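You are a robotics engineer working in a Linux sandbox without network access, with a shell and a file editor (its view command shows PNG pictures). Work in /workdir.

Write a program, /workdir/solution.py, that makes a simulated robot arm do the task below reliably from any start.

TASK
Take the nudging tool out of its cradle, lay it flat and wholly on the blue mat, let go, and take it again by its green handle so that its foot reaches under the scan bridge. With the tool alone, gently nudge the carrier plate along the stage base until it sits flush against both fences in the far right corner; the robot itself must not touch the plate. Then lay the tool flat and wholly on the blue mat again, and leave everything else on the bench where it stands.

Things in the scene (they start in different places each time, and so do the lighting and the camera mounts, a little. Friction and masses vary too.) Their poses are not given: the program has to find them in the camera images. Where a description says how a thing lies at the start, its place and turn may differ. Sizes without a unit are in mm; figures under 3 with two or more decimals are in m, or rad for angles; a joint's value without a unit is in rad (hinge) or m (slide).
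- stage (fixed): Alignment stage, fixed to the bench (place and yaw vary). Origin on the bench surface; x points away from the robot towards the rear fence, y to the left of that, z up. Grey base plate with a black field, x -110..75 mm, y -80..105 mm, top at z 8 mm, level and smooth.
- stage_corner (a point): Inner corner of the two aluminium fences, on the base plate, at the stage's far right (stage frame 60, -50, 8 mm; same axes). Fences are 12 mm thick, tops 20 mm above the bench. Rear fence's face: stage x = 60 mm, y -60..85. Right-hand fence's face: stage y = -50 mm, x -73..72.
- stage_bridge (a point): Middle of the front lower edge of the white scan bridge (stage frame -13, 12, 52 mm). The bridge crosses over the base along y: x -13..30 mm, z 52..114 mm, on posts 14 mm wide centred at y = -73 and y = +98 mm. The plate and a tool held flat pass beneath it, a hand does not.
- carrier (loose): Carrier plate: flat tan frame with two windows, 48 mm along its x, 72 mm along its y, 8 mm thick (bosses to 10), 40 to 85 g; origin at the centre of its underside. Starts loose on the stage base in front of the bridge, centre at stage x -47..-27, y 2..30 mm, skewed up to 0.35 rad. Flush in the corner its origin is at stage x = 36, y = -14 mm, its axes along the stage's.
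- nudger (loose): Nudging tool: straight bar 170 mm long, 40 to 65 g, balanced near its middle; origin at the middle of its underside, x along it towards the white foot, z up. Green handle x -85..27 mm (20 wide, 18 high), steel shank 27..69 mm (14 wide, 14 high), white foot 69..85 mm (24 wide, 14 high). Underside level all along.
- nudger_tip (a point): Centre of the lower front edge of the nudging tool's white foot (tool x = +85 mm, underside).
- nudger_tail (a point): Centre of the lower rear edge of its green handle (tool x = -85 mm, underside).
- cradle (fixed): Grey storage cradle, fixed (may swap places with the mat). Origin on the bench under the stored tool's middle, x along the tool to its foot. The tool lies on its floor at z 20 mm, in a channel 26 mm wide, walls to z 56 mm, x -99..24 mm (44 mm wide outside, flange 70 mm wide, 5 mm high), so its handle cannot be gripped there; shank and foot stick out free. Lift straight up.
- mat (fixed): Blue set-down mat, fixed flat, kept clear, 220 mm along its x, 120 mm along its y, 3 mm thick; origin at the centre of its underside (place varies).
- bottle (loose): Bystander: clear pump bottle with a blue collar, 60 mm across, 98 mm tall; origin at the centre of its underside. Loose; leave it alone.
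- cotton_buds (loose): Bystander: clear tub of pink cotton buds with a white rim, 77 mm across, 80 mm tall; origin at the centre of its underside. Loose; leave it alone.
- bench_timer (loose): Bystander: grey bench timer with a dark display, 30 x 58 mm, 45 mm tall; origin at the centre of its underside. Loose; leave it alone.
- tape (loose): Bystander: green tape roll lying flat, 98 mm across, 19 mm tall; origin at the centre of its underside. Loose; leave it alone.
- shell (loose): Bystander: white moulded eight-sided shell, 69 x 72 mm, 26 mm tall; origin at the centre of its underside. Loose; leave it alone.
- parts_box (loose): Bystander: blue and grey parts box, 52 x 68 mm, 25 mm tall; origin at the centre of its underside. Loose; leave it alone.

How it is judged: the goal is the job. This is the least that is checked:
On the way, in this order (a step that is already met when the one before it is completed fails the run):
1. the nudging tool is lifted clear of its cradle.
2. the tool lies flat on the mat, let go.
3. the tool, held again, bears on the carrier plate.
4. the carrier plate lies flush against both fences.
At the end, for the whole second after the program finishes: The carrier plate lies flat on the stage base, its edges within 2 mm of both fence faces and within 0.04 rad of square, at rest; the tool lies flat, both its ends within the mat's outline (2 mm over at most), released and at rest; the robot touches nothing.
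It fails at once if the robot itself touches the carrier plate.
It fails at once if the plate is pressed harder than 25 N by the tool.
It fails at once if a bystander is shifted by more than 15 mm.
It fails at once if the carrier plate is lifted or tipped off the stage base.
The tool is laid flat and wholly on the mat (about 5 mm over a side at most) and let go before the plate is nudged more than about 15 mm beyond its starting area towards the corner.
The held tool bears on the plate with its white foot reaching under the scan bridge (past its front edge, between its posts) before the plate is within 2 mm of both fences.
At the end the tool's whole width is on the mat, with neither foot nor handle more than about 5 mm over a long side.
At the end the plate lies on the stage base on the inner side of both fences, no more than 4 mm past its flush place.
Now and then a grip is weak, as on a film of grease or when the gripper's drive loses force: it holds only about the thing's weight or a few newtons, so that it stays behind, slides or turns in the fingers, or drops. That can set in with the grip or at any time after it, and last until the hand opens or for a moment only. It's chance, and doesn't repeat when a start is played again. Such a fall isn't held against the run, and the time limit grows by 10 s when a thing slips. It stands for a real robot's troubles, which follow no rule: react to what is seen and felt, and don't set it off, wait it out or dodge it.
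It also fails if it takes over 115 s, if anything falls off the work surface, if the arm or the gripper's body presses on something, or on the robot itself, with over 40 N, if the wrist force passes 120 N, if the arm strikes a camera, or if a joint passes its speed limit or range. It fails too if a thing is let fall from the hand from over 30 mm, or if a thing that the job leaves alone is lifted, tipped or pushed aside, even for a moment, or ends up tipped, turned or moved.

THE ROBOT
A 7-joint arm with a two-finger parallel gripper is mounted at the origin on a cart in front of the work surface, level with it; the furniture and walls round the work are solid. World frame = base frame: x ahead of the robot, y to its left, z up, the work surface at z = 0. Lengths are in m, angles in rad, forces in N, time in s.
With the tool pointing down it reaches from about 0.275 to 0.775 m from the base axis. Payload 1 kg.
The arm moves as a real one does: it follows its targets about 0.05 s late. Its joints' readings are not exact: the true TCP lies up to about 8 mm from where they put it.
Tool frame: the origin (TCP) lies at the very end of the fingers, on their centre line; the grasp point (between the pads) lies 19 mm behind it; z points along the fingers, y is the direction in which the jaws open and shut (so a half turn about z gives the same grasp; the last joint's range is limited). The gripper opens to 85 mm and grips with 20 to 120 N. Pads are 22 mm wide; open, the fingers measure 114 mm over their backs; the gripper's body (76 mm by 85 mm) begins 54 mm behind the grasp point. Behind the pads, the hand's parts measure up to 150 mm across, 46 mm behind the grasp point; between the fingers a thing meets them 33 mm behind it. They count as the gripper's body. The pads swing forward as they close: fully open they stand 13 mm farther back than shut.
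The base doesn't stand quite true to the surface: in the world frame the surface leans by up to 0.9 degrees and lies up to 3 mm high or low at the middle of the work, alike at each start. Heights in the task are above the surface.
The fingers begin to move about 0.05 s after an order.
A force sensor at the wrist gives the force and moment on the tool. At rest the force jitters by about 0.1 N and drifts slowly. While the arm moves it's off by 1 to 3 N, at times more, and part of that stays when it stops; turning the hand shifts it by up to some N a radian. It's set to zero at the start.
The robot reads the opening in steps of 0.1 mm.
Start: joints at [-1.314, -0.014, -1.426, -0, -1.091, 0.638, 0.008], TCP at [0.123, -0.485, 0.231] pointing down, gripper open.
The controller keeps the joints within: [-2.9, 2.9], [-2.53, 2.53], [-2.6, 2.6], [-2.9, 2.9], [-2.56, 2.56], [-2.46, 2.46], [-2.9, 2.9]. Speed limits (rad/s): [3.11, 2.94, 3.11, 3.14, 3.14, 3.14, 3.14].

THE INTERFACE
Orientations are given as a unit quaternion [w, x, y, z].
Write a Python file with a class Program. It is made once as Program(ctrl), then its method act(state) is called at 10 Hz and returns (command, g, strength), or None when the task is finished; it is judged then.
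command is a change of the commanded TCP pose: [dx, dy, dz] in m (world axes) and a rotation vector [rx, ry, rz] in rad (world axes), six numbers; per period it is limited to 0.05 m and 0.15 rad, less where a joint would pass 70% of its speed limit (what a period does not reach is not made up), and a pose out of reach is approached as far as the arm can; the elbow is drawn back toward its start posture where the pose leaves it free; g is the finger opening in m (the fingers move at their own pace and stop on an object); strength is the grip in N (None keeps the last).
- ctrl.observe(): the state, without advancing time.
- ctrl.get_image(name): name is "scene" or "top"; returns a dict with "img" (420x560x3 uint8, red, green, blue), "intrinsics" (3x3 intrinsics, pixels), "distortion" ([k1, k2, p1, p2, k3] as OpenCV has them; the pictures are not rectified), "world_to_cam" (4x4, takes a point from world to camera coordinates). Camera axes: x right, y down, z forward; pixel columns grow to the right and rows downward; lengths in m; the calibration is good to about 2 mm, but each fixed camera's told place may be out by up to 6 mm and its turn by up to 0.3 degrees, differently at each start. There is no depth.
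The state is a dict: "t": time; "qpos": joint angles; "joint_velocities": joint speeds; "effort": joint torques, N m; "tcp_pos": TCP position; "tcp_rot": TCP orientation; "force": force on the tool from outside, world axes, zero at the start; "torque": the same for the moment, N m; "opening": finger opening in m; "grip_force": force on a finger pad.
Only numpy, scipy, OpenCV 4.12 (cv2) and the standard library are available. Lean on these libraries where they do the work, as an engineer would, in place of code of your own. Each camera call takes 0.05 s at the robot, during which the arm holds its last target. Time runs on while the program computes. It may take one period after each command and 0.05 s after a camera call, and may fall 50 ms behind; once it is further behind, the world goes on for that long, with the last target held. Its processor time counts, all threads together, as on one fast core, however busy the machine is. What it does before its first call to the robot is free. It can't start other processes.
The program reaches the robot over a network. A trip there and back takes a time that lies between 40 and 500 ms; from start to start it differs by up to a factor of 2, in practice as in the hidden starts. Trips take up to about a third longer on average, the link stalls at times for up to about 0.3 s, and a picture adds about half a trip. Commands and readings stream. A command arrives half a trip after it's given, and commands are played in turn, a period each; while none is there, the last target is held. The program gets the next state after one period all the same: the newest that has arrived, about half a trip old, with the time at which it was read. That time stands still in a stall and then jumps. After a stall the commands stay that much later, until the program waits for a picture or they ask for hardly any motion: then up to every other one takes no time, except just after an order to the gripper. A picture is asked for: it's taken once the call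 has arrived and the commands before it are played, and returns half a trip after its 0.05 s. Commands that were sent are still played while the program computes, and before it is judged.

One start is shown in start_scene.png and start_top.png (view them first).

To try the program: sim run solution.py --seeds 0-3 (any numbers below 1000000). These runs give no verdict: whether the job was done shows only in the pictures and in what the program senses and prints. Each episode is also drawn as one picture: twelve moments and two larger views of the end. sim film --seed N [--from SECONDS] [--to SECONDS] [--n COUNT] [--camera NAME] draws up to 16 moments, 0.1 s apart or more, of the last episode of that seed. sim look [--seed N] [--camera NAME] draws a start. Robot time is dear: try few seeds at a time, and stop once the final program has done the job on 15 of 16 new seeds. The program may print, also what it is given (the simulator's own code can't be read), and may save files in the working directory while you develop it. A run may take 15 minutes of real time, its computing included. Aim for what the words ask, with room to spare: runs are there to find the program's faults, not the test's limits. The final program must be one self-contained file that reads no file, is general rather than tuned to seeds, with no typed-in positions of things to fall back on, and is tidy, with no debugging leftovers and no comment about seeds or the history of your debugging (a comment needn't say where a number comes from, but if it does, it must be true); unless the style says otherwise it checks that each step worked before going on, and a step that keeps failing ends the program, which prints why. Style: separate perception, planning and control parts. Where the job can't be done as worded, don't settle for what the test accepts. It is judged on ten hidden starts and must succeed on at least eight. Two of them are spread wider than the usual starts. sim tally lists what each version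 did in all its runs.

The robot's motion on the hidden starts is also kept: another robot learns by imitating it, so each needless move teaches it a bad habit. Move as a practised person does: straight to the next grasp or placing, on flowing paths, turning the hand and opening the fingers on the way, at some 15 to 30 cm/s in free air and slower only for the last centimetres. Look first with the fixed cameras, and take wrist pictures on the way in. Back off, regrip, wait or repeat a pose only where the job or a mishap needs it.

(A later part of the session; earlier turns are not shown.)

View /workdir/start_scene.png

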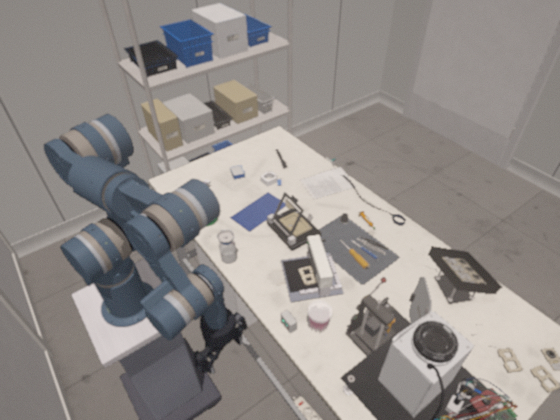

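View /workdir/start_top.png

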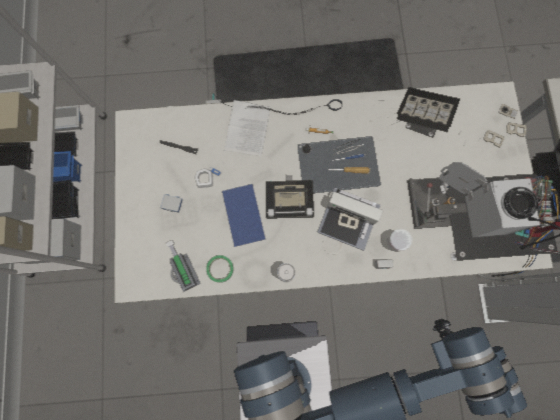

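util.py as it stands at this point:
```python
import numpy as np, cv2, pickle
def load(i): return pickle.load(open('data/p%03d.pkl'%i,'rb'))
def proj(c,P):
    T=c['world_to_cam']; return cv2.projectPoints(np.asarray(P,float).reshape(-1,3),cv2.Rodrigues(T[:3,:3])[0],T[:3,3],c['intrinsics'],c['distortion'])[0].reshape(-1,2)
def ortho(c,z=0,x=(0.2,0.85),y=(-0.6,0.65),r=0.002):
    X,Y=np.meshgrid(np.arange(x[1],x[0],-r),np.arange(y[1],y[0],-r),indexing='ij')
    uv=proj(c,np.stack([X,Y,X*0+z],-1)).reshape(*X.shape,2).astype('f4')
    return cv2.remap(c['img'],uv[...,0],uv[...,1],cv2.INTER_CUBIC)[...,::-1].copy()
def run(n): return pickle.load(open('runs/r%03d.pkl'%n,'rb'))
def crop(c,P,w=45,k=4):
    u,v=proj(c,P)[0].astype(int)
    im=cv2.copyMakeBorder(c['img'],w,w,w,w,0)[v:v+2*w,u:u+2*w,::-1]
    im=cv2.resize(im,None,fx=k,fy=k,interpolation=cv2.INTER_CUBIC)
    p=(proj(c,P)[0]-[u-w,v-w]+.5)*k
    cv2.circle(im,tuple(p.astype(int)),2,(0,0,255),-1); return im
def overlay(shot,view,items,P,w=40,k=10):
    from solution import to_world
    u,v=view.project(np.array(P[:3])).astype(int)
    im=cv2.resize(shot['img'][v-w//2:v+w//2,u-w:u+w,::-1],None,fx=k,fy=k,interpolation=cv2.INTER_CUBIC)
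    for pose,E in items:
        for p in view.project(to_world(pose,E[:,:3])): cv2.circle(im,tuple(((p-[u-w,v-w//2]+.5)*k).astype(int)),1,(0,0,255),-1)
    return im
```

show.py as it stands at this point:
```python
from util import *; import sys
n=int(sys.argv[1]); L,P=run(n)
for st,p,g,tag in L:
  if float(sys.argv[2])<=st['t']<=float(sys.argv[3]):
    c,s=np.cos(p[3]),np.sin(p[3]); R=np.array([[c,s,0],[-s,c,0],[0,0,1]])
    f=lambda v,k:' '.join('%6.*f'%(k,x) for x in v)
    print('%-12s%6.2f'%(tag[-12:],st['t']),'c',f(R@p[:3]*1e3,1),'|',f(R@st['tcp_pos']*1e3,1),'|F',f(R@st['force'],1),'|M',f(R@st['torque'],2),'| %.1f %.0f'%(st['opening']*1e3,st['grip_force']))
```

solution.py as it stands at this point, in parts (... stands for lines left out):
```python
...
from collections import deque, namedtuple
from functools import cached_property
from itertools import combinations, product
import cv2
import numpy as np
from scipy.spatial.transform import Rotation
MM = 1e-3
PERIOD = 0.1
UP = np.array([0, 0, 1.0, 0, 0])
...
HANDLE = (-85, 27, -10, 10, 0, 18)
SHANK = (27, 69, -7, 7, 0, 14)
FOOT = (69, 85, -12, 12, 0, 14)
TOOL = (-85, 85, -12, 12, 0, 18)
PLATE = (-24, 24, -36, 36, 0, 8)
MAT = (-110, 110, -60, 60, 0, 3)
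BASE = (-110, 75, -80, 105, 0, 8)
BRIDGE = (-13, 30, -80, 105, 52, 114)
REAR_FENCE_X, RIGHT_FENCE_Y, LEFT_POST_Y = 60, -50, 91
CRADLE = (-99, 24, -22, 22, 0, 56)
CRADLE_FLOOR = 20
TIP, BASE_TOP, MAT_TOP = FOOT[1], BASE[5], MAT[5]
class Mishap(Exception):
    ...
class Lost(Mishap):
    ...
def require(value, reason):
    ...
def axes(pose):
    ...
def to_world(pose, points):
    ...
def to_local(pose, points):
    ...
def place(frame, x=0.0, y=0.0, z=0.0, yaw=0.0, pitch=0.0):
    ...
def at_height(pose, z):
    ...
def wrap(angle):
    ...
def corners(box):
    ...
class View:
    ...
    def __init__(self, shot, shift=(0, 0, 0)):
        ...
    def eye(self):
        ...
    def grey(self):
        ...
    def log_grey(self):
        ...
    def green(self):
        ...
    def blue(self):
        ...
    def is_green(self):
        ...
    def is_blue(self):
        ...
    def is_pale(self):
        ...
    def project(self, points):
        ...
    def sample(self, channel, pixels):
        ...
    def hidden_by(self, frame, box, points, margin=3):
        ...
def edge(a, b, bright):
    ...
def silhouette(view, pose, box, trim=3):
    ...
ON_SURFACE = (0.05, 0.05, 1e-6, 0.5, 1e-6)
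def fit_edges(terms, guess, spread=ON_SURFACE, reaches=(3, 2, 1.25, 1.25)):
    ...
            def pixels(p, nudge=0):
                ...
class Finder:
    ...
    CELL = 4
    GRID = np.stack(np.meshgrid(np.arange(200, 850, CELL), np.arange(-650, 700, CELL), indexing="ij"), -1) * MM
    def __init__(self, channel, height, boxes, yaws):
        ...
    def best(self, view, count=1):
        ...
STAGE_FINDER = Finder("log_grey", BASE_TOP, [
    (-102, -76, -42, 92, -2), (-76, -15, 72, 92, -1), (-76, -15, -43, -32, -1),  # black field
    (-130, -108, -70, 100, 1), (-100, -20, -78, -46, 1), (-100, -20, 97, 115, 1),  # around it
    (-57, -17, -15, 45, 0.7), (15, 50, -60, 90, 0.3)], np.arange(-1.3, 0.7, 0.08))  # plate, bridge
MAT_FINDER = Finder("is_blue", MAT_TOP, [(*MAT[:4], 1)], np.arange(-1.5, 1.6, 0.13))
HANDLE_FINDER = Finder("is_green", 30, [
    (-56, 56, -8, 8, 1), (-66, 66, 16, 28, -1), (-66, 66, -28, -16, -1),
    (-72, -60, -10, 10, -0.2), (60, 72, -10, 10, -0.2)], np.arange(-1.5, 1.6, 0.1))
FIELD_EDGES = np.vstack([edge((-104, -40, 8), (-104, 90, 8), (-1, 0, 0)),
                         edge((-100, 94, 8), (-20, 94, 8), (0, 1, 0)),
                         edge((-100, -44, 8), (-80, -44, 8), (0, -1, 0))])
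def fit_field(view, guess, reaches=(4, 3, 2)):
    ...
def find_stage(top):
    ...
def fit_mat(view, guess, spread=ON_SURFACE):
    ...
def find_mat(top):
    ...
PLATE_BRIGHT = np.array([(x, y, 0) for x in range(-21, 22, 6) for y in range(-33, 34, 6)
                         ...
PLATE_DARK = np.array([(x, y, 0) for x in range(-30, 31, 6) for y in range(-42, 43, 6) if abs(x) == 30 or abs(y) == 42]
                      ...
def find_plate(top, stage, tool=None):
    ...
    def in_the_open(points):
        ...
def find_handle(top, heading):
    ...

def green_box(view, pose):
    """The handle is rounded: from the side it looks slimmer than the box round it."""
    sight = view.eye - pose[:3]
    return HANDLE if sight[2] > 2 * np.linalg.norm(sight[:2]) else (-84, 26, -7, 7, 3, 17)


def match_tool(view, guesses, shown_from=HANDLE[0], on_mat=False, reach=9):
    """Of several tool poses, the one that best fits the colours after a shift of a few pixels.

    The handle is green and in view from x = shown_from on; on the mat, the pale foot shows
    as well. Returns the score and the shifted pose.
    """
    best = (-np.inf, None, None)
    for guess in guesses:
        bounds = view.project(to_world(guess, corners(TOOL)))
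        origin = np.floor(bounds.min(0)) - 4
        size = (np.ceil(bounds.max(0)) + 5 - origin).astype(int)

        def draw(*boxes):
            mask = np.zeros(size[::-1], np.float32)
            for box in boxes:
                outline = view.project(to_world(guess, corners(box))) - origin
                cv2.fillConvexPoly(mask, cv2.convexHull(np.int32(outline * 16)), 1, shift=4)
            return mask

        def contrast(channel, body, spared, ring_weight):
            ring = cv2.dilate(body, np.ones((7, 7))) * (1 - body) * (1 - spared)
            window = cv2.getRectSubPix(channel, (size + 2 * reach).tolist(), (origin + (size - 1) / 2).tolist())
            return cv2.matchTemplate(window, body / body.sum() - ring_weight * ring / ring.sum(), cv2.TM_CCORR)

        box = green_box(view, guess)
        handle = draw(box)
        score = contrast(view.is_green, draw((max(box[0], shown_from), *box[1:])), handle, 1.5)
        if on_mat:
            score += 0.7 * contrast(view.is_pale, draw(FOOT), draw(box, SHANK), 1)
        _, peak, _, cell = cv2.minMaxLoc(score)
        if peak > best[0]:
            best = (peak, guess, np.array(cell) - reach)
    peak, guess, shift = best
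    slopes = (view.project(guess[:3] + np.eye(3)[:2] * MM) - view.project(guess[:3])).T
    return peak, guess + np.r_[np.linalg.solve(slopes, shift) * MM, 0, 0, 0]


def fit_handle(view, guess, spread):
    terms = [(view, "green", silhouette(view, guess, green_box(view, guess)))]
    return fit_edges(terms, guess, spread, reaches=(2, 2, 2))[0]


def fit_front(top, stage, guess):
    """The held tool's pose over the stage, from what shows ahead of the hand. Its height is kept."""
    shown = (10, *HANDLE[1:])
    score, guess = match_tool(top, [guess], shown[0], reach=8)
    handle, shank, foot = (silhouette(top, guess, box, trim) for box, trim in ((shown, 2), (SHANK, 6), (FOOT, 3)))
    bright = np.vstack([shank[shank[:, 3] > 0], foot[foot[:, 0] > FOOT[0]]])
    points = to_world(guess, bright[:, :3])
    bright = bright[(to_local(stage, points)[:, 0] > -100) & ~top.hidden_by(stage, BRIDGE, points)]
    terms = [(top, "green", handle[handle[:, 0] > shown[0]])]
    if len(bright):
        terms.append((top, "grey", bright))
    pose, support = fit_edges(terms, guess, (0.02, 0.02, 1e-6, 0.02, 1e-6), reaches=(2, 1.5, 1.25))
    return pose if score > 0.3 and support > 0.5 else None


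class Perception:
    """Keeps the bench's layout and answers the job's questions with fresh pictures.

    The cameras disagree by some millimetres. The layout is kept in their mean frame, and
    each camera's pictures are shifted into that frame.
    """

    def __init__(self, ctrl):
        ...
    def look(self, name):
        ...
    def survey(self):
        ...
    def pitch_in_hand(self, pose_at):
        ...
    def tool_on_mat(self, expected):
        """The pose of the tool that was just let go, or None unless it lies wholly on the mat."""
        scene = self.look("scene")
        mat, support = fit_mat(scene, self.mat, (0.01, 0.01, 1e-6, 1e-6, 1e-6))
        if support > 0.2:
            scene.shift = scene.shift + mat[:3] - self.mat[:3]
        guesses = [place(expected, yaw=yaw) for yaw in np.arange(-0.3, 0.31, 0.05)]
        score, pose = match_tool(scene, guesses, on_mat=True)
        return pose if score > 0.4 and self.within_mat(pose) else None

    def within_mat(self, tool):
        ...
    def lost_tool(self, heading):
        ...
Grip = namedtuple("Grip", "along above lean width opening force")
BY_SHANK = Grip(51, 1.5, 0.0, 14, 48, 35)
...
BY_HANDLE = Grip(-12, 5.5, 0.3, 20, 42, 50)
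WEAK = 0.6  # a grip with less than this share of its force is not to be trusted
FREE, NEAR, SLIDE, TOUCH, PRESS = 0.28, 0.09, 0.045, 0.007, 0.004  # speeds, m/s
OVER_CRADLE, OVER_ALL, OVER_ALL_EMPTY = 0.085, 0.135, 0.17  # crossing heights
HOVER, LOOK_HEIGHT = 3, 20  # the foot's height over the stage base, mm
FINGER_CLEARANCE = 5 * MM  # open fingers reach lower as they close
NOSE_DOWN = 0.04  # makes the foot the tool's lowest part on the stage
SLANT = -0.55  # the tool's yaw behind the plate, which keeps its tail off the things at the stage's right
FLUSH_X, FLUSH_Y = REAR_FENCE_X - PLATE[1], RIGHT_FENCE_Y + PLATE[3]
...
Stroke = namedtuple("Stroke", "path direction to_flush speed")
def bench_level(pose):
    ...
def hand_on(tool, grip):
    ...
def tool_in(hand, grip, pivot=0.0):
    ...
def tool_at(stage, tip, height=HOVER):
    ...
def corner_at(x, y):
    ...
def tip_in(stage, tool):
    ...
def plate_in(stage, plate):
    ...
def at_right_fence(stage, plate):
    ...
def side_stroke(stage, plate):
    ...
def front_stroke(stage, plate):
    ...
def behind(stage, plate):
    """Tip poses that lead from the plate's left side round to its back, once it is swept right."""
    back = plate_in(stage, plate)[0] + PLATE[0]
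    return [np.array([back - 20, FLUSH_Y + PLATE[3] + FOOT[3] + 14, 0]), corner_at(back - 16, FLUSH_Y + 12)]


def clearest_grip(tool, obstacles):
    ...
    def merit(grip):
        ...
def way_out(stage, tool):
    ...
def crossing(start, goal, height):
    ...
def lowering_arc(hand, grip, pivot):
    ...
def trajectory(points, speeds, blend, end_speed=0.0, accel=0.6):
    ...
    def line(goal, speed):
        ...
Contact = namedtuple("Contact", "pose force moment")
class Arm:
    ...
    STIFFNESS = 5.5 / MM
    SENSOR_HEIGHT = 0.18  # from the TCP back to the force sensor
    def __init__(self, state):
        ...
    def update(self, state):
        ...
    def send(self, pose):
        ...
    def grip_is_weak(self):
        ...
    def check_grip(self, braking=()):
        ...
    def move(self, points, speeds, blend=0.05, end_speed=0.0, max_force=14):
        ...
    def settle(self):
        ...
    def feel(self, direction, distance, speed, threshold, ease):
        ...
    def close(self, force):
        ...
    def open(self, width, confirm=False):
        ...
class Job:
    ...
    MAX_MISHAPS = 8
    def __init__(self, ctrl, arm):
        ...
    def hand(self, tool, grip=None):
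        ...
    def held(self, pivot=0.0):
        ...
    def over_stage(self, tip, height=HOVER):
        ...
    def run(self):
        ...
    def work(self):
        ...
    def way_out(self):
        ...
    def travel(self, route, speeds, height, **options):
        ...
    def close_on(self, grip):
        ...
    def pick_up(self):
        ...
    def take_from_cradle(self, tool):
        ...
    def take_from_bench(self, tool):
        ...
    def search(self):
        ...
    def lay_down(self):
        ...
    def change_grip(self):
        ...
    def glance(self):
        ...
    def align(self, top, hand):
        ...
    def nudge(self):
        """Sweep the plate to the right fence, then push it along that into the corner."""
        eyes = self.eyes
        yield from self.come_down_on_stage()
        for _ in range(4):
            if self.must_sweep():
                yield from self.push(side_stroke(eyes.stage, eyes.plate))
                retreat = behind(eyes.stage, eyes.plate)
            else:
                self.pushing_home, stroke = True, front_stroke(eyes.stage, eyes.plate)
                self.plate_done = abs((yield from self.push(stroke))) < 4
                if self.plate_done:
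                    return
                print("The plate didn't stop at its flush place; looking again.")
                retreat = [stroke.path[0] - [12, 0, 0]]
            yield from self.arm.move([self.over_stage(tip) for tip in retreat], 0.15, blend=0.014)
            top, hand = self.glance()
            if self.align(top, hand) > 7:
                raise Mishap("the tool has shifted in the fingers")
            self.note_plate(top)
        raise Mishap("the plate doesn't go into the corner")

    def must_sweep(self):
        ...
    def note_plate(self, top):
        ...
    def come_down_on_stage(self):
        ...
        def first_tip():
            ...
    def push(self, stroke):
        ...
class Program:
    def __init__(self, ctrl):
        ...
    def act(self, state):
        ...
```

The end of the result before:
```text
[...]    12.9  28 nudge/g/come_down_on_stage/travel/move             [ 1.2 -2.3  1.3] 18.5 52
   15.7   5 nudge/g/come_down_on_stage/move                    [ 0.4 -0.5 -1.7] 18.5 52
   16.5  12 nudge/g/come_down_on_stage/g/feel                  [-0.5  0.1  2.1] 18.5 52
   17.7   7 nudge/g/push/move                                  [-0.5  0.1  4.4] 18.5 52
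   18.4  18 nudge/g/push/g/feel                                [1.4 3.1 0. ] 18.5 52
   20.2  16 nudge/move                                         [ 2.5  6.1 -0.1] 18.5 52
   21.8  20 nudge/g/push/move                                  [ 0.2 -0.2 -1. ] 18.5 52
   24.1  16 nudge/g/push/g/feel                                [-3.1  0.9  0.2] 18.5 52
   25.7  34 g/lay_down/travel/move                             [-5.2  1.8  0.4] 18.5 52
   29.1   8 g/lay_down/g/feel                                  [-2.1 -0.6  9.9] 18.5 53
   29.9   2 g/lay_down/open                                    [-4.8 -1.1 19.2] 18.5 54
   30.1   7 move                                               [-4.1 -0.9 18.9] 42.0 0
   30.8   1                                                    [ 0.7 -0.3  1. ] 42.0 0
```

```bash
cd /workdir && cat > t14.py <<'E'
from util import *; from solution import *; import solution as so, sys
np.set_printoptions(suppress=True,precision=2,linewidth=160)
class C:
    def __init__(s,d): s.d=d
    def get_image(s,n): return s.d[n]
ims=[]
fe=so.fit_edges; last={}
def spy(terms,*a,**k):
    r=fe(terms,*a,**k); last.update(t=terms,r=r); return r
so.fit_edges=spy
mt=so.match_tool
def spy2(*a,**k):
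    r=mt(*a,**k); last.update(m=r); return r
so.match_tool=spy2
for n in sys.argv[1:]:
  L,P=run(int(n)); e=Perception(C({p[0]:p[1] for p in P[:2]})); e.survey()
  for k,shot,st,tg in P[2:-2]:
    if k!='top' or np.linalg.norm(tg[:2]-e.stage[:2])>.25: continue
    v=View(shot,e.shift['top']); g=tool_in(np.r_[st['tcp_pos'],tg[3:]],BY_HANDLE); r=fit_front(v,e.stage,g)
    p,su=last['r']; print(n,round(st['t'],1),'score %.2f sup %.2f'%(last['m'][0],su),tip_in(e.stage,p),tip_in(e.stage,p)-tip_in(e.stage,g),'yaw %.3f'%(p[3]-g[3]),[len(t[2]) for t in last['t']])
    ims.append(overlay(shot,v,[(p,t[2]) for t in last['t']],to_world(p,[45,0,0]),w=40,k=8))
while len(ims)%3: ims.append(ims[0]*0)
cv2.imwrite('pics/z2.png',np.vstack([np.hstack(ims[j:j+3]) for j in range(0,len(ims),3)]))
E
python3 t14.py 30 31; python3 show.py 31 20 23
```

View /workdir/pics/z2.png

```text
30 16.0 score 0.88 sup 1.00 [-42.58  68.13  29.64] [ 2.42 -5.5   0.  ] yaw -0.002 [21, 40]
30 22.1 score 0.83 sup 0.92 [-86.05 -18.    12.99] [ -0.1  -11.03   0.  ] yaw -0.002 [21, 16]
31 16.6 score 0.45 sup 0.92 [-50.06  73.19  28.37] [-5.04  4.95  0.  ] yaw 0.013 [21, 40]
31 22.7 score 0.00 sup 0.15 [-37.95 -38.07  12.38] [ 36.03 -20.55   0.  ] yaw 0.006 [21, 40]
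31 33.9 score 0.51 sup 0.97 [-48.46  72.88  28.42] [-3.5   4.76  0.  ] yaw 0.008 [21, 40]
/push/g/feel 20.02 c  551.1  -12.3   25.7 |  550.7   -9.9   26.5 |F   -0.5    0.1   -0.9 |M   0.02   0.20   0.02 | 18.5 52
/push/g/feel 20.14 c  551.1  -13.0   25.7 |  550.7  -10.7   26.5 |F   -0.3   -0.0   -0.7 |M   0.03   0.21   0.02 | 18.5 52
/push/g/feel 20.25 c  551.1  -13.7   25.7 |  550.7  -11.5   26.4 |F   -0.6   -0.2   -0.5 |M   0.04   0.20   0.02 | 18.5 52
/push/g/feel 20.35 c  551.1  -14.4   25.7 |  550.7  -12.1   26.5 |F   -0.6    0.1   -0.5 |M   0.08   0.22   0.05 | 18.5 52
/push/g/feel 20.45 c  551.1  -15.1   25.7 |  550.8  -12.7   26.5 |F   -0.8    1.5   -0.6 |M   0.26   0.28   0.18 | 18.5 52
/push/g/feel 20.53 c  551.1  -11.6   25.7 |  550.9  -13.1   26.5 |F   -1.0    2.5   -0.8 |M   0.51   0.34   0.35 | 18.5 52
nudge/move   20.64 c  548.3  -10.9   25.7 |  551.1  -13.5   26.6 |F   -1.7    4.4   -0.6 |M   0.86   0.43   0.58 | 18.5 52
nudge/move   20.74 c  540.1   -8.9   25.7 |  551.0  -14.1   26.5 |F   -2.1    6.0   -0.6 |M   1.19   0.50   0.81 | 18.5 53
nudge/move   20.85 c  527.0   -5.7   25.8 |  551.1  -14.2   26.6 |F   -2.2    5.7   -0.7 |M   1.19   0.51   0.81 | 18.5 53
nudge/move   20.95 c  514.5   -2.6   25.9 |  551.0  -12.4   26.4 |F   -0.2    0.3   -0.6 |M   0.03   0.17   0.01 | 18.5 52
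nudge/move   21.02 c  505.3    6.9   25.9 |  549.8   -3.7   25.8 |F   -0.2   -0.2   -1.2 |M  -0.02   0.18   0.01 | 18.5 52
nudge/move   21.11 c  502.3   26.8   25.9 |  543.2   18.9   25.5 |F    0.5    1.0   -1.7 |M  -0.02   0.14   0.00 | 18.5 52
nudge/move   21.23 c  501.5   51.6   25.9 |  523.9   49.2   25.4 |F   -0.9    0.7   -0.8 |M  -0.02   0.22   0.01 | 18.5 52
nudge/move   21.34 c  499.1   79.7   25.9 |  506.1   80.5   25.7 |F   -0.4    0.0   -2.0 |M  -0.04   0.25   0.00 | 18.5 52
nudge/move   21.44 c  495.1  107.6   25.9 |  492.5  109.5   26.0 |F   -1.1    0.2   -0.6 |M  -0.05   0.30   0.00 | 18.5 52
nudge/move   21.55 c  489.6  135.4   25.9 |  485.1  137.4   26.6 |F    0.3   -0.3   -0.1 |M  -0.04   0.18   0.01 | 18.5 52
nudge/move   21.62 c  482.5  162.9   25.9 |  476.6  164.8   26.9 |F    0.1   -0.1   -0.6 |M  -0.04   0.20   0.00 | 18.5 52
nudge/move   21.73 c  473.9  190.1   25.9 |  466.8  191.3   26.9 |F   -1.0   -0.7   -1.0 |M  -0.06   0.21  -0.00 | 18.5 52
nudge/move   21.84 c  463.7  216.7   25.8 |  455.5  216.9   26.2 |F   -0.1   -0.2   -1.4 |M  -0.04   0.21   0.00 | 18.5 52
nudge/move   21.94 c  452.9  241.2   25.8 |  444.7  240.9   26.2 |F    0.0   -1.1   -1.1 |M  -0.05   0.21   0.01 | 18.5 52
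nudge/move   22.04 c  445.5  256.1   25.8 |  438.1  255.6   26.3 |F   -0.1   -0.9   -0.6 |M  -0.04   0.21   0.01 | 18.5 52
nudge/move   22.13 c  442.9  261.0   25.8 |  436.7  260.3   26.2 |F   -0.7   -0.2   -0.8 |M  -0.03   0.22   0.00 | 18.5 52
ay_down/move 22.24 c  442.9  261.0   28.7 |  438.4  260.0   26.2 |F   -0.5   -0.2   -1.0 |M  -0.02   0.21   0.01 | 18.5 52
ay_down/move 22.77 c  442.9  261.0   37.3 |  442.8  260.4   26.5 |F   -0.2   -0.1   -0.8 |M   0.01   0.20  -0.00 | 18.5 52
ay_down/move 22.86 c  442.9  261.0   51.1 |  443.0  260.4   26.5 |F   -0.3   -0.1   -0.7 |M   0.00   0.21   0.00 | 18.5 52
ay_down/move 22.98 c  442.9  261.0   65.7 |  443.1  260.6   27.1 |F   -0.5   -0.4   -0.8 |M  -0.00   0.22   0.01 | 18.5 52
```

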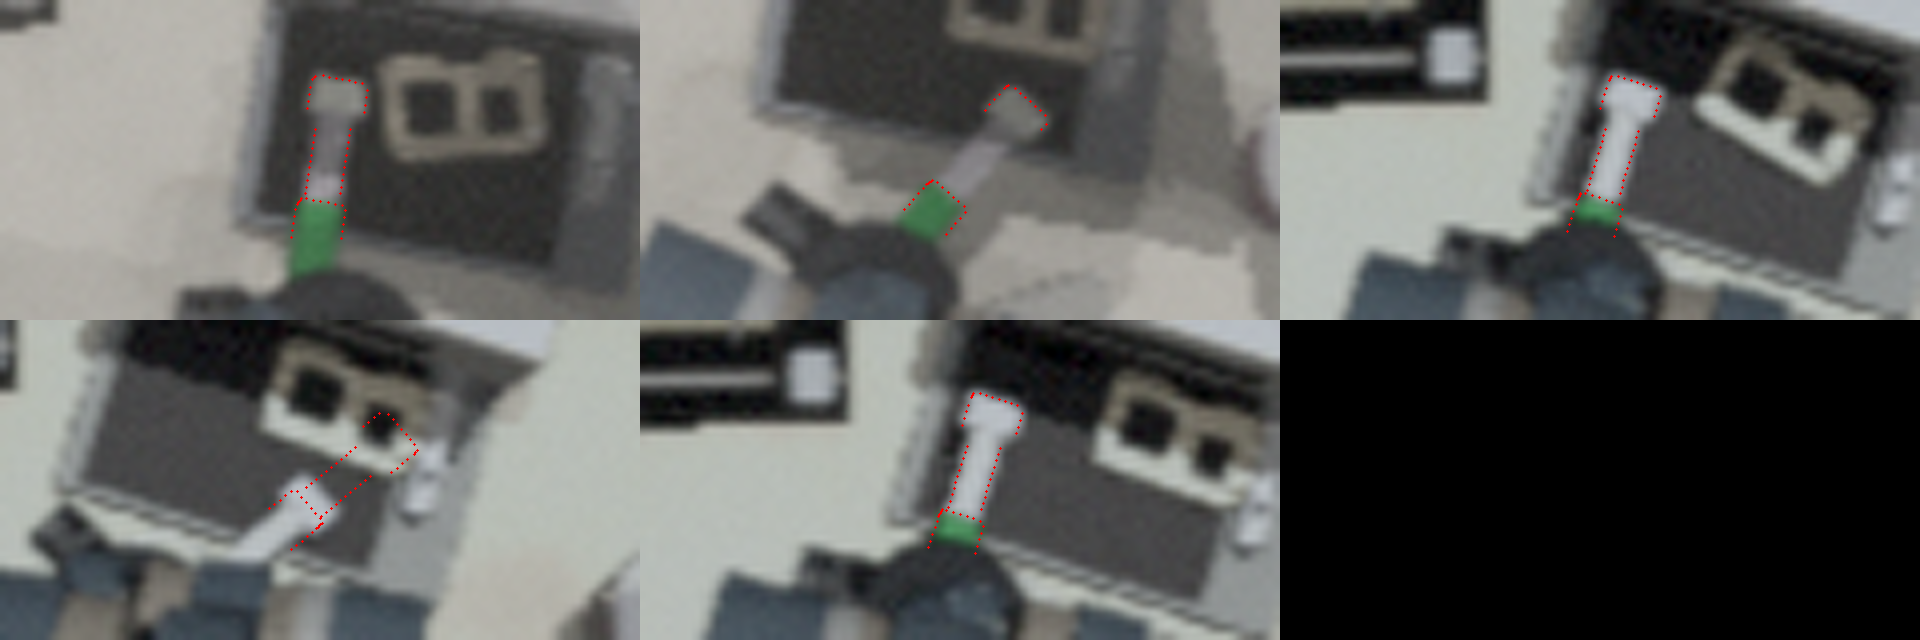

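```bash
cd /workdir && cat > t15.py <<'E'
from util import *; from solution import *
np.set_printoptions(suppress=True,precision=3,linewidth=160)
S=[load(i)['top'][0] for i in range(24)]+[run(n)[1][0][1] for n in range(22,30)]
for i,s in enumerate(S):
    v=View(s); q=find_stage(v); print(i,v.eye,q[[0,1,3]],to_local(q,v.eye).round())
for n in (30,31):
  L,P=run(n)
  for k,shot,st,tg in P[2:-2]:
    R=Rotation.from_quat(np.roll(st['tcp_rot'],-1)).as_euler('xyz'); print(n,k,round(st['t'],2),(np.array(st['tcp_pos'])-tg[:3])*1e3,R[2]-tg[3],R[1]-tg[4],np.abs(st['joint_velocities']).max().round(3),np.array(st['qpos']))
E
python3 t15.py; python3 show.py 30 21 23
```

```text
0 [ 0.298 -0.018  1.567] [ 0.547 -0.308 -0.502] [-358.  135. 1567.]
1 [ 0.297 -0.028  1.563] [ 0.539 -0.286 -0.267] [-301.  185. 1563.]
2 [ 0.284 -0.036  1.592] [ 0.549 -0.305 -0.485] [-360.  115. 1592.]
3 [ 0.299 -0.037  1.586] [ 0.546 -0.319 -0.353] [-330.  180. 1586.]
4 [ 0.274 -0.03   1.589] [ 0.596 -0.301 -0.433] [-406.  111. 1589.]
5 [ 0.3   -0.03   1.559] [ 0.59  -0.31  -0.487] [-388.  111. 1559.]
6 [ 0.282 -0.049  1.59 ] [ 0.576 -0.319 -0.404] [-377.  132. 1590.]
7 [ 0.299 -0.019  1.56 ] [ 0.582 -0.314 -0.442] [-382.  145. 1560.]
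8 [ 0.273 -0.024  1.581] [ 0.522 -0.317 -0.305] [-326.  205. 1581.]
9 [ 0.272 -0.035  1.587] [ 0.559 -0.34  -0.464] [-394.  144. 1587.]
10 [ 0.287 -0.034  1.593] [ 0.588 -0.319 -0.464] [-397.  120. 1593.]
11 [ 0.275 -0.032  1.561] [ 0.5   -0.273 -0.496] [-313.  105. 1561.]
12 [ 0.279 -0.038  1.592] [ 0.55  -0.359 -0.436] [-381.  176. 1592.]
13 [ 0.298 -0.044  1.569] [ 0.566 -0.294 -0.437] [-349.  113. 1569.]
14 [ 0.274 -0.034  1.561] [ 0.578 -0.312 -0.283] [-370.  182. 1561.]
15 [ 0.277 -0.046  1.56 ] [ 0.564 -0.308 -0.491] [-377.   97. 1560.]
16 [ 0.271 -0.035  1.592] [ 0.546 -0.316 -0.411] [-364.  148. 1592.]
17 [ 0.295 -0.022  1.558] [ 0.565 -0.331 -0.411] [-371.  175. 1558.]
18 [ 0.269 -0.042  1.586] [ 0.522 -0.278 -0.483] [-334.   91. 1586.]
19 [ 0.304 -0.024  1.587] [ 0.552 -0.301 -0.37 ] [-332.  169. 1587.]
20 [ 0.279 -0.039  1.589] [ 0.533 -0.268 -0.484] [-331.   84. 1589.]
21 [ 0.297 -0.041  1.597] [ 0.561 -0.296 -0.481] [-352.  104. 1597.]
22 [ 0.281 -0.03   1.59 ] [ 0.537 -0.299 -0.474] [-351.  123. 1590.]
23 [ 0.3   -0.038  1.596] [ 0.517 -0.325 -0.423] [-315.  172. 1596.]
24 [ 0.296 -0.03   1.568] [ 0.538 -0.276 -0.375] [-315.  140. 1568.]
25 [ 0.279 -0.019  1.584] [ 0.555 -0.358 -0.253] [-352.  259. 1584.]
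26 [ 0.277 -0.052  1.582] [ 0.548 -0.318 -0.322] [-341.  166. 1582.]
27 [ 0.286 -0.033  1.598] [ 0.55  -0.319 -0.419] [-357.  153. 1598.]
28 [ 0.269 -0.033  1.565] [ 0.549 -0.32  -0.492] [-382.  121. 1565.]
29 [ 0.297 -0.035  1.576] [ 0.538 -0.307 -0.429] [-332.  147. 1576.]
30 [ 0.264 -0.03   1.583] [ 0.535 -0.323 -0.351] [-355.  182. 1583.]
31 [ 0.269 -0.022  1.587] [ 0.601 -0.306 -0.39 ] [-416.  136. 1587.]
30 scene 7.47 [ 0.627 -0.071  1.806] -3.706934249980698e-05 -0.0031996367593297615 0.002 [ 0.71   0.554 -1.075 -0.001 -0.803  0.707  0.257]
30 scene 12.32 [-2.849  0.89  -1.82 ] 0.002063039619593865 0.003778091844359621 0.007 [ 0.08   0.    -1.911  0.092 -0.85   0.096 -0.295]
30 top 16.03 [-0.067 -0.259  0.329] 0.00014670437074132403 -0.0005949652873565858 0.001 [-0.595 -0.129 -1.961  0.099 -0.919  0.146 -0.379]
30 top 22.15 [-0.827 -0.186  0.664] -0.0026548025043234835 -0.0018689953981766427 0.015 [-0.536 -0.164 -2.034 -0.078 -0.918  0.102  0.299]
30 scene 31.14 [ 0.638 -0.535  1.84 ] -0.0006834556236329226 -0.00322217747944864 0.002 [ 0.077 -0.104 -1.847  0.083 -0.908  0.198 -0.278]
31 scene 7.07 [ 0.737 -0.337  1.86 ] -4.097588945578545e-05 -0.003390086787599847 0.001 [ 0.242  0.34  -1.334  0.    -0.889  0.574 -0.257]
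31 scene 11.85 [-1.124 -3.093 -2.186] -0.00033795310845974313 0.002963281528667705 0.006 [ 0.811  0.261 -1.643 -0.231 -0.789  0.236  0.816]
31 top 16.65 [-0.145 -0.296  0.248] -0.0001401265255889239 -0.000540827385481224 0.003 [-0.347 -0.07  -1.911 -0.013 -0.9    0.141  0.049]
31 top 22.68 [-0.751 -0.167  0.603] -0.0010929397765395699 -0.0017798823216593207 0.014 [-0.286 -0.046 -1.931 -0.185 -0.891  0.165  0.75 ]
31 scene 24.07 [ 0.787 -0.235  1.912] 0.0003353464818127705 -0.002838039951634619 0.001 [-0.285 -0.166 -1.8   -0.168 -1.001  0.303  0.701]
31 scene 29.12 [-0.426 -0.819  0.909] 0.0002751576597552763 -0.001344420295449844 0.012 [ 0.813  0.254 -1.647 -0.231 -0.775  0.247  0.816]
31 top 33.91 [-0.136 -0.422  0.289] -0.0004150792897832378 -0.0006527181668816162 0.002 [-0.347 -0.071 -1.912 -0.013 -0.897  0.143  0.048]
31 scene 47.27 [0.452 0.026 1.93 ] -0.0003865465612578056 -0.0028688116512667894 0.001 [ 0.812  0.168 -1.585 -0.214 -0.839  0.327  0.779]
nudge/move   21.02 c  476.7  -64.8   25.7 |  475.0  -62.5   26.7 |F   -0.2    0.3    0.2 |M  -0.03   0.21   0.01 | 18.5 52
nudge/move   21.13 c  481.3  -37.2   25.7 |  476.5  -36.2   26.9 |F    0.1   -0.5   -0.5 |M  -0.05   0.19  -0.00 | 18.5 52
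nudge/move   21.23 c  484.2   -9.2   25.7 |  478.4   -8.2   26.7 |F   -0.2    0.1   -0.1 |M  -0.04   0.20  -0.01 | 18.5 52
nudge/move   21.32 c  485.5   19.0   25.7 |  478.8   19.8   26.7 |F    0.0    0.1   -0.9 |M  -0.03   0.19  -0.01 | 18.5 52
nudge/move   21.44 c  485.1   47.3   25.7 |  478.4   47.8   27.0 |F    0.6    0.3   -0.6 |M  -0.03   0.19  -0.01 | 18.5 52
nudge/move   21.52 c  483.2   74.2   25.7 |  475.5   74.1   26.3 |F   -0.0    0.8   -0.7 |M  -0.03   0.19  -0.00 | 18.5 52
nudge/move   21.63 c  481.3   91.1   25.7 |  474.2   90.5   25.8 |F   -1.1   -0.1   -0.8 |M  -0.03   0.20  -0.00 | 18.5 52
nudge/move   21.73 c  480.5   96.7   25.6 |  475.6   96.0   26.1 |F    0.3    0.0   -0.4 |M  -0.02   0.21  -0.00 | 18.5 52
/g/push/move 21.82 c  482.6   98.5   25.6 |  477.6   95.9   26.3 |F   -0.7   -0.4   -0.7 |M  -0.00   0.19   0.01 | 18.5 52
/g/push/move 22.21 c  485.9  101.5   25.6 |  480.3   95.9   26.4 |F    0.1   -0.1   -0.4 |M   0.00   0.20   0.00 | 18.5 52
/g/push/move 22.35 c  489.2  104.5   25.6 |  480.7   96.2   26.3 |F   -0.5   -0.4   -0.7 |M  -0.00   0.23  -0.00 | 18.5 52
/g/push/move 22.43 c  492.9  107.0   25.6 |  482.1   97.5   26.3 |F   -0.1    0.1   -0.9 |M   0.02   0.18  -0.00 | 18.5 52
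/g/push/move 22.54 c  496.9  109.0   25.6 |  485.0  100.1   26.3 |F   -0.2   -0.2    0.0 |M   0.01   0.22  -0.01 | 18.5 52
/g/push/move 22.65 c  501.0  110.8   25.6 |  489.0  103.8   26.3 |F   -0.0   -0.5   -0.5 |M   0.02   0.20   0.01 | 18.5 52
/g/push/move 22.73 c  505.1  112.6   25.6 |  492.0  106.3   26.3 |F    0.5   -0.1    0.2 |M   0.01   0.21   0.00 | 18.5 52
/g/push/move 22.84 c  509.2  114.4   25.6 |  496.1  108.5   26.1 |F   -0.6   -0.1   -0.3 |M   0.01   0.23  -0.01 | 18.5 52
/g/push/move 22.95 c  513.3  116.2   25.5 |  500.5  110.4   26.1 |F    0.0   -0.3   -0.7 |M  -0.00   0.22  -0.00 | 18.5 52
```

```bash
cd /workdir && python3 - <<'E'
s=open('solution.py').read()
def rep(a,b):
    global s
    assert s.count(a)==1,a
    s=s.replace(a,b)
rep('''def match_tool(view, guesses, shown_from=HANDLE[0], on_mat=False, reach=9):''','''def match_tool(view, guesses, shown_from=HANDLE[0], foot_channel=None, reach=9):''')
rep('''    The handle is green and in view from x = shown_from on; on the mat, the pale foot shows
    as well. Returns the score and the shifted pose.
''','''    The handle is green and in view from x = shown_from on. If the foot stands out as well,
    foot_channel is the picture in which it does. Returns the score and the shifted pose.
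''')
rep('''        if on_mat:
            score += 0.7 * contrast(view.is_pale, draw(FOOT), draw(box, SHANK), 1)
''','''        if foot_channel is not None:
            score += contrast(foot_channel, draw(FOOT), draw(box, SHANK), 1)
''')
rep("match_tool(scene, guesses, on_mat=True)","match_tool(scene, guesses, foot_channel=0.7 * scene.is_pale)")
rep(s[s.index('def fit_front('):s.index('class Perception')],'''def fit_front(top, stage, guess):
    """The held tool's pose over the stage, from what shows ahead of the wrist. Its height is kept."""
    shown = (10, *HANDLE[1:])
    score, guess = match_tool(top, [guess], shown[0], top.log_grey / 100, reach=7)
    handle, shank, foot = (silhouette(top, guess, box, trim) for box, trim in ((shown, 2), (SHANK, 6), (FOOT, 3)))
    just_inside = top.project(to_world(guess, handle[None, :, :3] + 4 * handle[:, 6:]))
    green = handle[(handle[:, 0] > shown[0]) & (top.sample("is_green", just_inside)[0] > 0.5)]
    bright = np.vstack([shank[shank[:, 3] > 0], foot[foot[:, 0] > FOOT[0]]])
    points = to_world(guess, bright[:, :3])
    bright = bright[(to_local(stage, points)[:, 0] > -102) & ~top.hidden_by(stage, BRIDGE, points)]
    if score < 0.3 or len(green) + len(bright) < 6:
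        return None
    terms = [(top, channel, edges) for channel, edges in (("green", green), ("grey", bright)) if len(edges)]
    pose, support = fit_edges(terms, guess, (0.02, 0.02, 1e-6, 0.02, 1e-6), reaches=(2, 1.5, 1.25))
    return pose if support > 0.5 else None


''')
rep("corner_at(back - 16, FLUSH_Y + 12)","corner_at(back - 13, FLUSH_Y + 12)")
rep("self.align(top, hand) > 7:","self.align(top, hand) > 12:")
open('solution.py','w').write(s)
E
python3 t14.py $(seq 8 28) 30 31; python3 t14.py 12 25 30 31 >/dev/null
cat > t16.py <<'E'
# fit with the handle's green painted out, and with guesses that are off
from util import *; from solution import *; import sys
np.set_printoptions(suppress=True,precision=1,linewidth=160)
class C:
    def __init__(s,d): s.d=d
    def get_image(s,n): return s.d[n]
rng=np.random.default_rng(0); R=[]
for n in list(range(8,29))+[30,31]:
  L,P=run(n); e=Perception(C({p[0]:p[1] for p in P[:2]})); e.survey()
  for k,shot,st,tg in P[2:-2]:
    if k!='top' or np.linalg.norm(tg[:2]-e.stage[:2])>.25: continue
    v=View(shot,e.shift['top']); g=tool_in(np.r_[st['tcp_pos'],tg[3:]],BY_HANDLE); r=fit_front(v,e.stage,g)
    if r is None: continue
    s2=dict(shot); im=shot['img'].copy(); im[v.green>8]=(70,80,95); s2['img']=im; v2=View(s2,e.shift['top']); o=[]
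    for _ in range(5):
      q=fit_front(v2,e.stage,np.r_[r[:2]+rng.uniform(-.011,.011,2),g[2:]]); o.append(99 if q is None else np.linalg.norm(tip_in(e.stage,q)-tip_in(e.stage,r)))
    R.append(o)
    if max(o)>1.5: print(n,tip_in(e.stage,r),np.array(o))
print(len(R),np.median(R))
E
python3 t16.py
```

View /workdir/pics/z2.png

```text
8 16.4 score 1.61 sup 0.97 [-48.64  81.07  33.27] [-3.66  5.36  0.  ] yaw 0.002 [21, 39]
8 23.4 score 1.57 sup 0.87 [-84.12  -4.86  11.13] [-3.5   7.53  0.  ] yaw 0.015 [21, 18]
9 15.8 score 1.35 sup 0.95 [-50.12  86.27  29.21] [-5.02  3.3   0.  ] yaw -0.003 [21, 38]
9 25.4 score 1.31 sup 0.95 [-50.72  86.74  36.18] [-5.63  3.82  0.  ] yaw 0.007 [21, 38]
9 33.6 score 1.68 sup 0.85 [-80.19  -4.29  16.96] [-5.71  6.62  0.  ] yaw 0.019 [21, 18]
10 16.0 score 1.54 sup 0.98 [-29.77  75.1   27.93] [15.94 -2.5   0.  ] yaw -0.005 [21, 40]
10 22.9 score 1.30 sup 0.86 [-89.82  -5.05  11.82] [15.82 -0.48  0.  ] yaw 0.006 [21, 16]
11 22.1 score 1.03 sup 0.92 [-46.79  84.07  37.65] [-1.92  1.7   0.  ] yaw -0.003 [21, 40]
11 29.5 score 1.32 sup 0.86 [-69.87  -4.4   17.19] [-1.31  4.35  0.  ] yaw 0.017 [20, 24]
12 16.1 score 1.17 sup 0.97 [-46.46  83.99  28.25] [-1.45 -0.35  0.  ] yaw 0.003 [21, 40]
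12 22.2 score 1.47 sup 0.85 [-85.01  -4.29  11.6 ] [-2.43  2.58  0.  ] yaw 0.017 [21, 18]
13 16.9 score 1.28 sup 1.00 [-50.54  77.25  27.94] [-5.52  6.11  0.  ] yaw 0.010 [19, 38]
13 22.8 score 1.33 sup 0.85 [-81.89  -5.61  11.05] [-7.    7.73  0.  ] yaw 0.013 [21, 18]
14 16.1 score 1.44 sup 0.97 [-49.31  75.29  29.38] [-4.26  0.52  0.  ] yaw 0.005 [21, 40]
14 21.7 score 1.60 sup 0.87 [-73.3   -4.9   13.75] [-4.29  2.32  0.  ] yaw 0.015 [21, 24]
15 21.8 score 1.20 sup 0.95 [-48.6   87.19  27.99] [-3.55  3.26  0.  ] yaw -0.010 [21, 40]
15 28.1 score 1.61 sup 0.86 [-75.5   -3.78  11.69] [-4.36  6.57  0.  ] yaw 0.013 [21, 22]
16 20.2 score 1.03 sup 0.97 [-46.78  82.6   28.16] [-1.8  -0.55  0.  ] yaw -0.002 [21, 40]
16 25.7 score 1.38 sup 0.82 [-86.56  -4.4   11.76] [-2.57  2.15  0.  ] yaw 0.012 [21, 18]
17 17.9 score 1.35 sup 0.98 [-46.16  85.26  27.75] [-8.11 -5.8   0.  ] yaw 0.009 [21, 40]
17 24.2 score 1.64 sup 0.82 [-86.45  -6.09  10.46] [-7.71 -4.67  0.  ] yaw 0.017 [21, 18]
18 18.9 score 1.68 sup 1.00 [-38.87  64.73  28.49] [ 6.11 -5.08  0.  ] yaw 0.008 [21, 40]
18 24.6 score 1.31 sup 0.82 [-82.84  -6.24  10.93] [ 5.45 -4.09  0.  ] yaw 0.015 [21, 18]
19 29.8 score 1.06 sup 0.95 [-49.76  89.86  26.77] [-4.88  6.51  0.  ] yaw -0.011 [21, 37]
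19 37.0 score 1.37 sup 0.85 [-77.16  -4.53   7.85] [-5.48  8.99  0.  ] yaw 0.017 [21, 19]
20 32.0 score 1.42 sup 0.92 [-49.14  81.81  28.1 ] [-3.96 -2.56  0.  ] yaw -0.017 [21, 40]
20 38.2 score 1.81 sup 0.88 [-78.39  -4.48  10.93] [-4.31 -0.06  0.  ] yaw 0.000 [21, 20]
21 30.8 score 1.62 sup 0.93 [-49.3   62.2   27.93] [-4.31 -1.77  0.  ] yaw 0.013 [21, 38]
21 35.7 score 1.51 sup 0.83 [-73.35  -5.98  13.05] [-4.06 -0.52  0.  ] yaw 0.019 [20, 22]
22 22.1 score 1.10 sup 0.91 [-53.71  83.57  28.38] [-8.33  0.36  0.  ] yaw 0.005 [21, 34]
22 28.2 score 1.32 sup 0.85 [-78.12  -4.52  12.22] [-8.04  2.93  0.  ] yaw 0.012 [21, 20]
23 21.3 score 1.27 sup 1.00 [-42.14  75.17  28.  ] [-4.83 -5.    0.  ] yaw -0.000 [21, 40]
23 26.9 score 1.24 sup 0.88 [-79.46  -6.66  11.46] [-3.48 -4.51  0.  ] yaw 0.013 [21, 20]
24 17.8 score 1.26 sup 0.95 [-48.71  84.3   28.36] [-3.69  2.3   0.  ] yaw 0.001 [21, 40]
24 24.1 score 1.37 sup 0.88 [-74.92  -4.06  13.22] [-4.18  5.18  0.  ] yaw 0.015 [21, 22]
24 44.1 score 1.41 sup 0.88 [-65.02   5.71  28.28] [-2.01  4.48  0.  ] yaw 0.013 [21, 29]
25 19.3 score 1.39 sup 0.98 [-47.86  85.02  30.34] [-2.82  0.36  0.  ] yaw 0.002 [21, 40]
25 25.3 score 1.76 sup 0.82 [-71.86  -4.93  13.84] [-3.09  2.43  0.  ] yaw 0.015 [21, 24]
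26 16.1 score 1.44 sup 0.97 [-50.91  82.86  28.69] [-5.84  4.93  0.  ] yaw 0.013 [21, 38]
26 22.2 score 1.32 sup 0.69 [-90.    -5.26  10.97] [-6.04  6.84  0.  ] yaw 0.022 [20, 16]
26 40.7 score 1.55 sup 0.85 [-76.54   7.06  28.81] [1.17 5.25 0.  ] yaw 0.020 [20, 20]
27 15.6 score 1.78 sup 1.00 [-42.69  66.08  28.41] [2.3  0.73 0.  ] yaw 0.014 [21, 40]
27 20.5 score 1.59 sup 0.85 [-87.78  -6.67  11.99] [2.56 1.48 0.  ] yaw 0.016 [21, 18]
28 15.3 score 1.56 sup 0.98 [-43.87  80.66  29.29] [ 1.15 -2.52  0.  ] yaw 0.002 [21, 40]
28 37.8 score 1.48 sup 0.98 [-44.77  83.68  28.66] [0.87 0.52 0.  ] yaw 0.021 [21, 40]
28 44.4 score 1.68 sup 0.67 [-76.02  -5.04  10.92] [-0.15  2.86  0.  ] yaw 0.021 [21, 22]
30 16.0 score 1.32 sup 1.00 [-42.58  68.13  29.64] [ 2.42 -5.5   0.  ] yaw -0.002 [21, 40]
30 22.1 score 1.18 sup 0.92 [-85.96 -17.94  12.99] [ -0.01 -10.97   0.  ] yaw -0.001 [20, 17]
31 16.6 score 1.23 sup 0.88 [-49.34  73.19  28.37] [-4.32  4.95  0.  ] yaw 0.013 [17, 40]
31 22.7 score 0.54 sup 1.00 [-77.39 -12.27  12.38] [-3.41  5.25  0.  ] yaw 0.002 [22]
31 33.9 score 1.32 sup 1.00 [-48.47  72.89  28.42] [-3.51  4.77  0.  ] yaw 0.008 [20, 40]
16 [-46.8  82.6  28.2] [ 1. 99.  1.  1.  1.]
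16 [-86.6  -4.4  11.8] [1.7 1.7 1.7 1.7 1.7]
19 [-77.2  -4.5   7.9] [1.5 1.5 1.5 1.5 1.5]
28 [-76.   -5.   10.9] [1.5 1.5 1.5 1.5 1.5]
51 1.084464921624376
```

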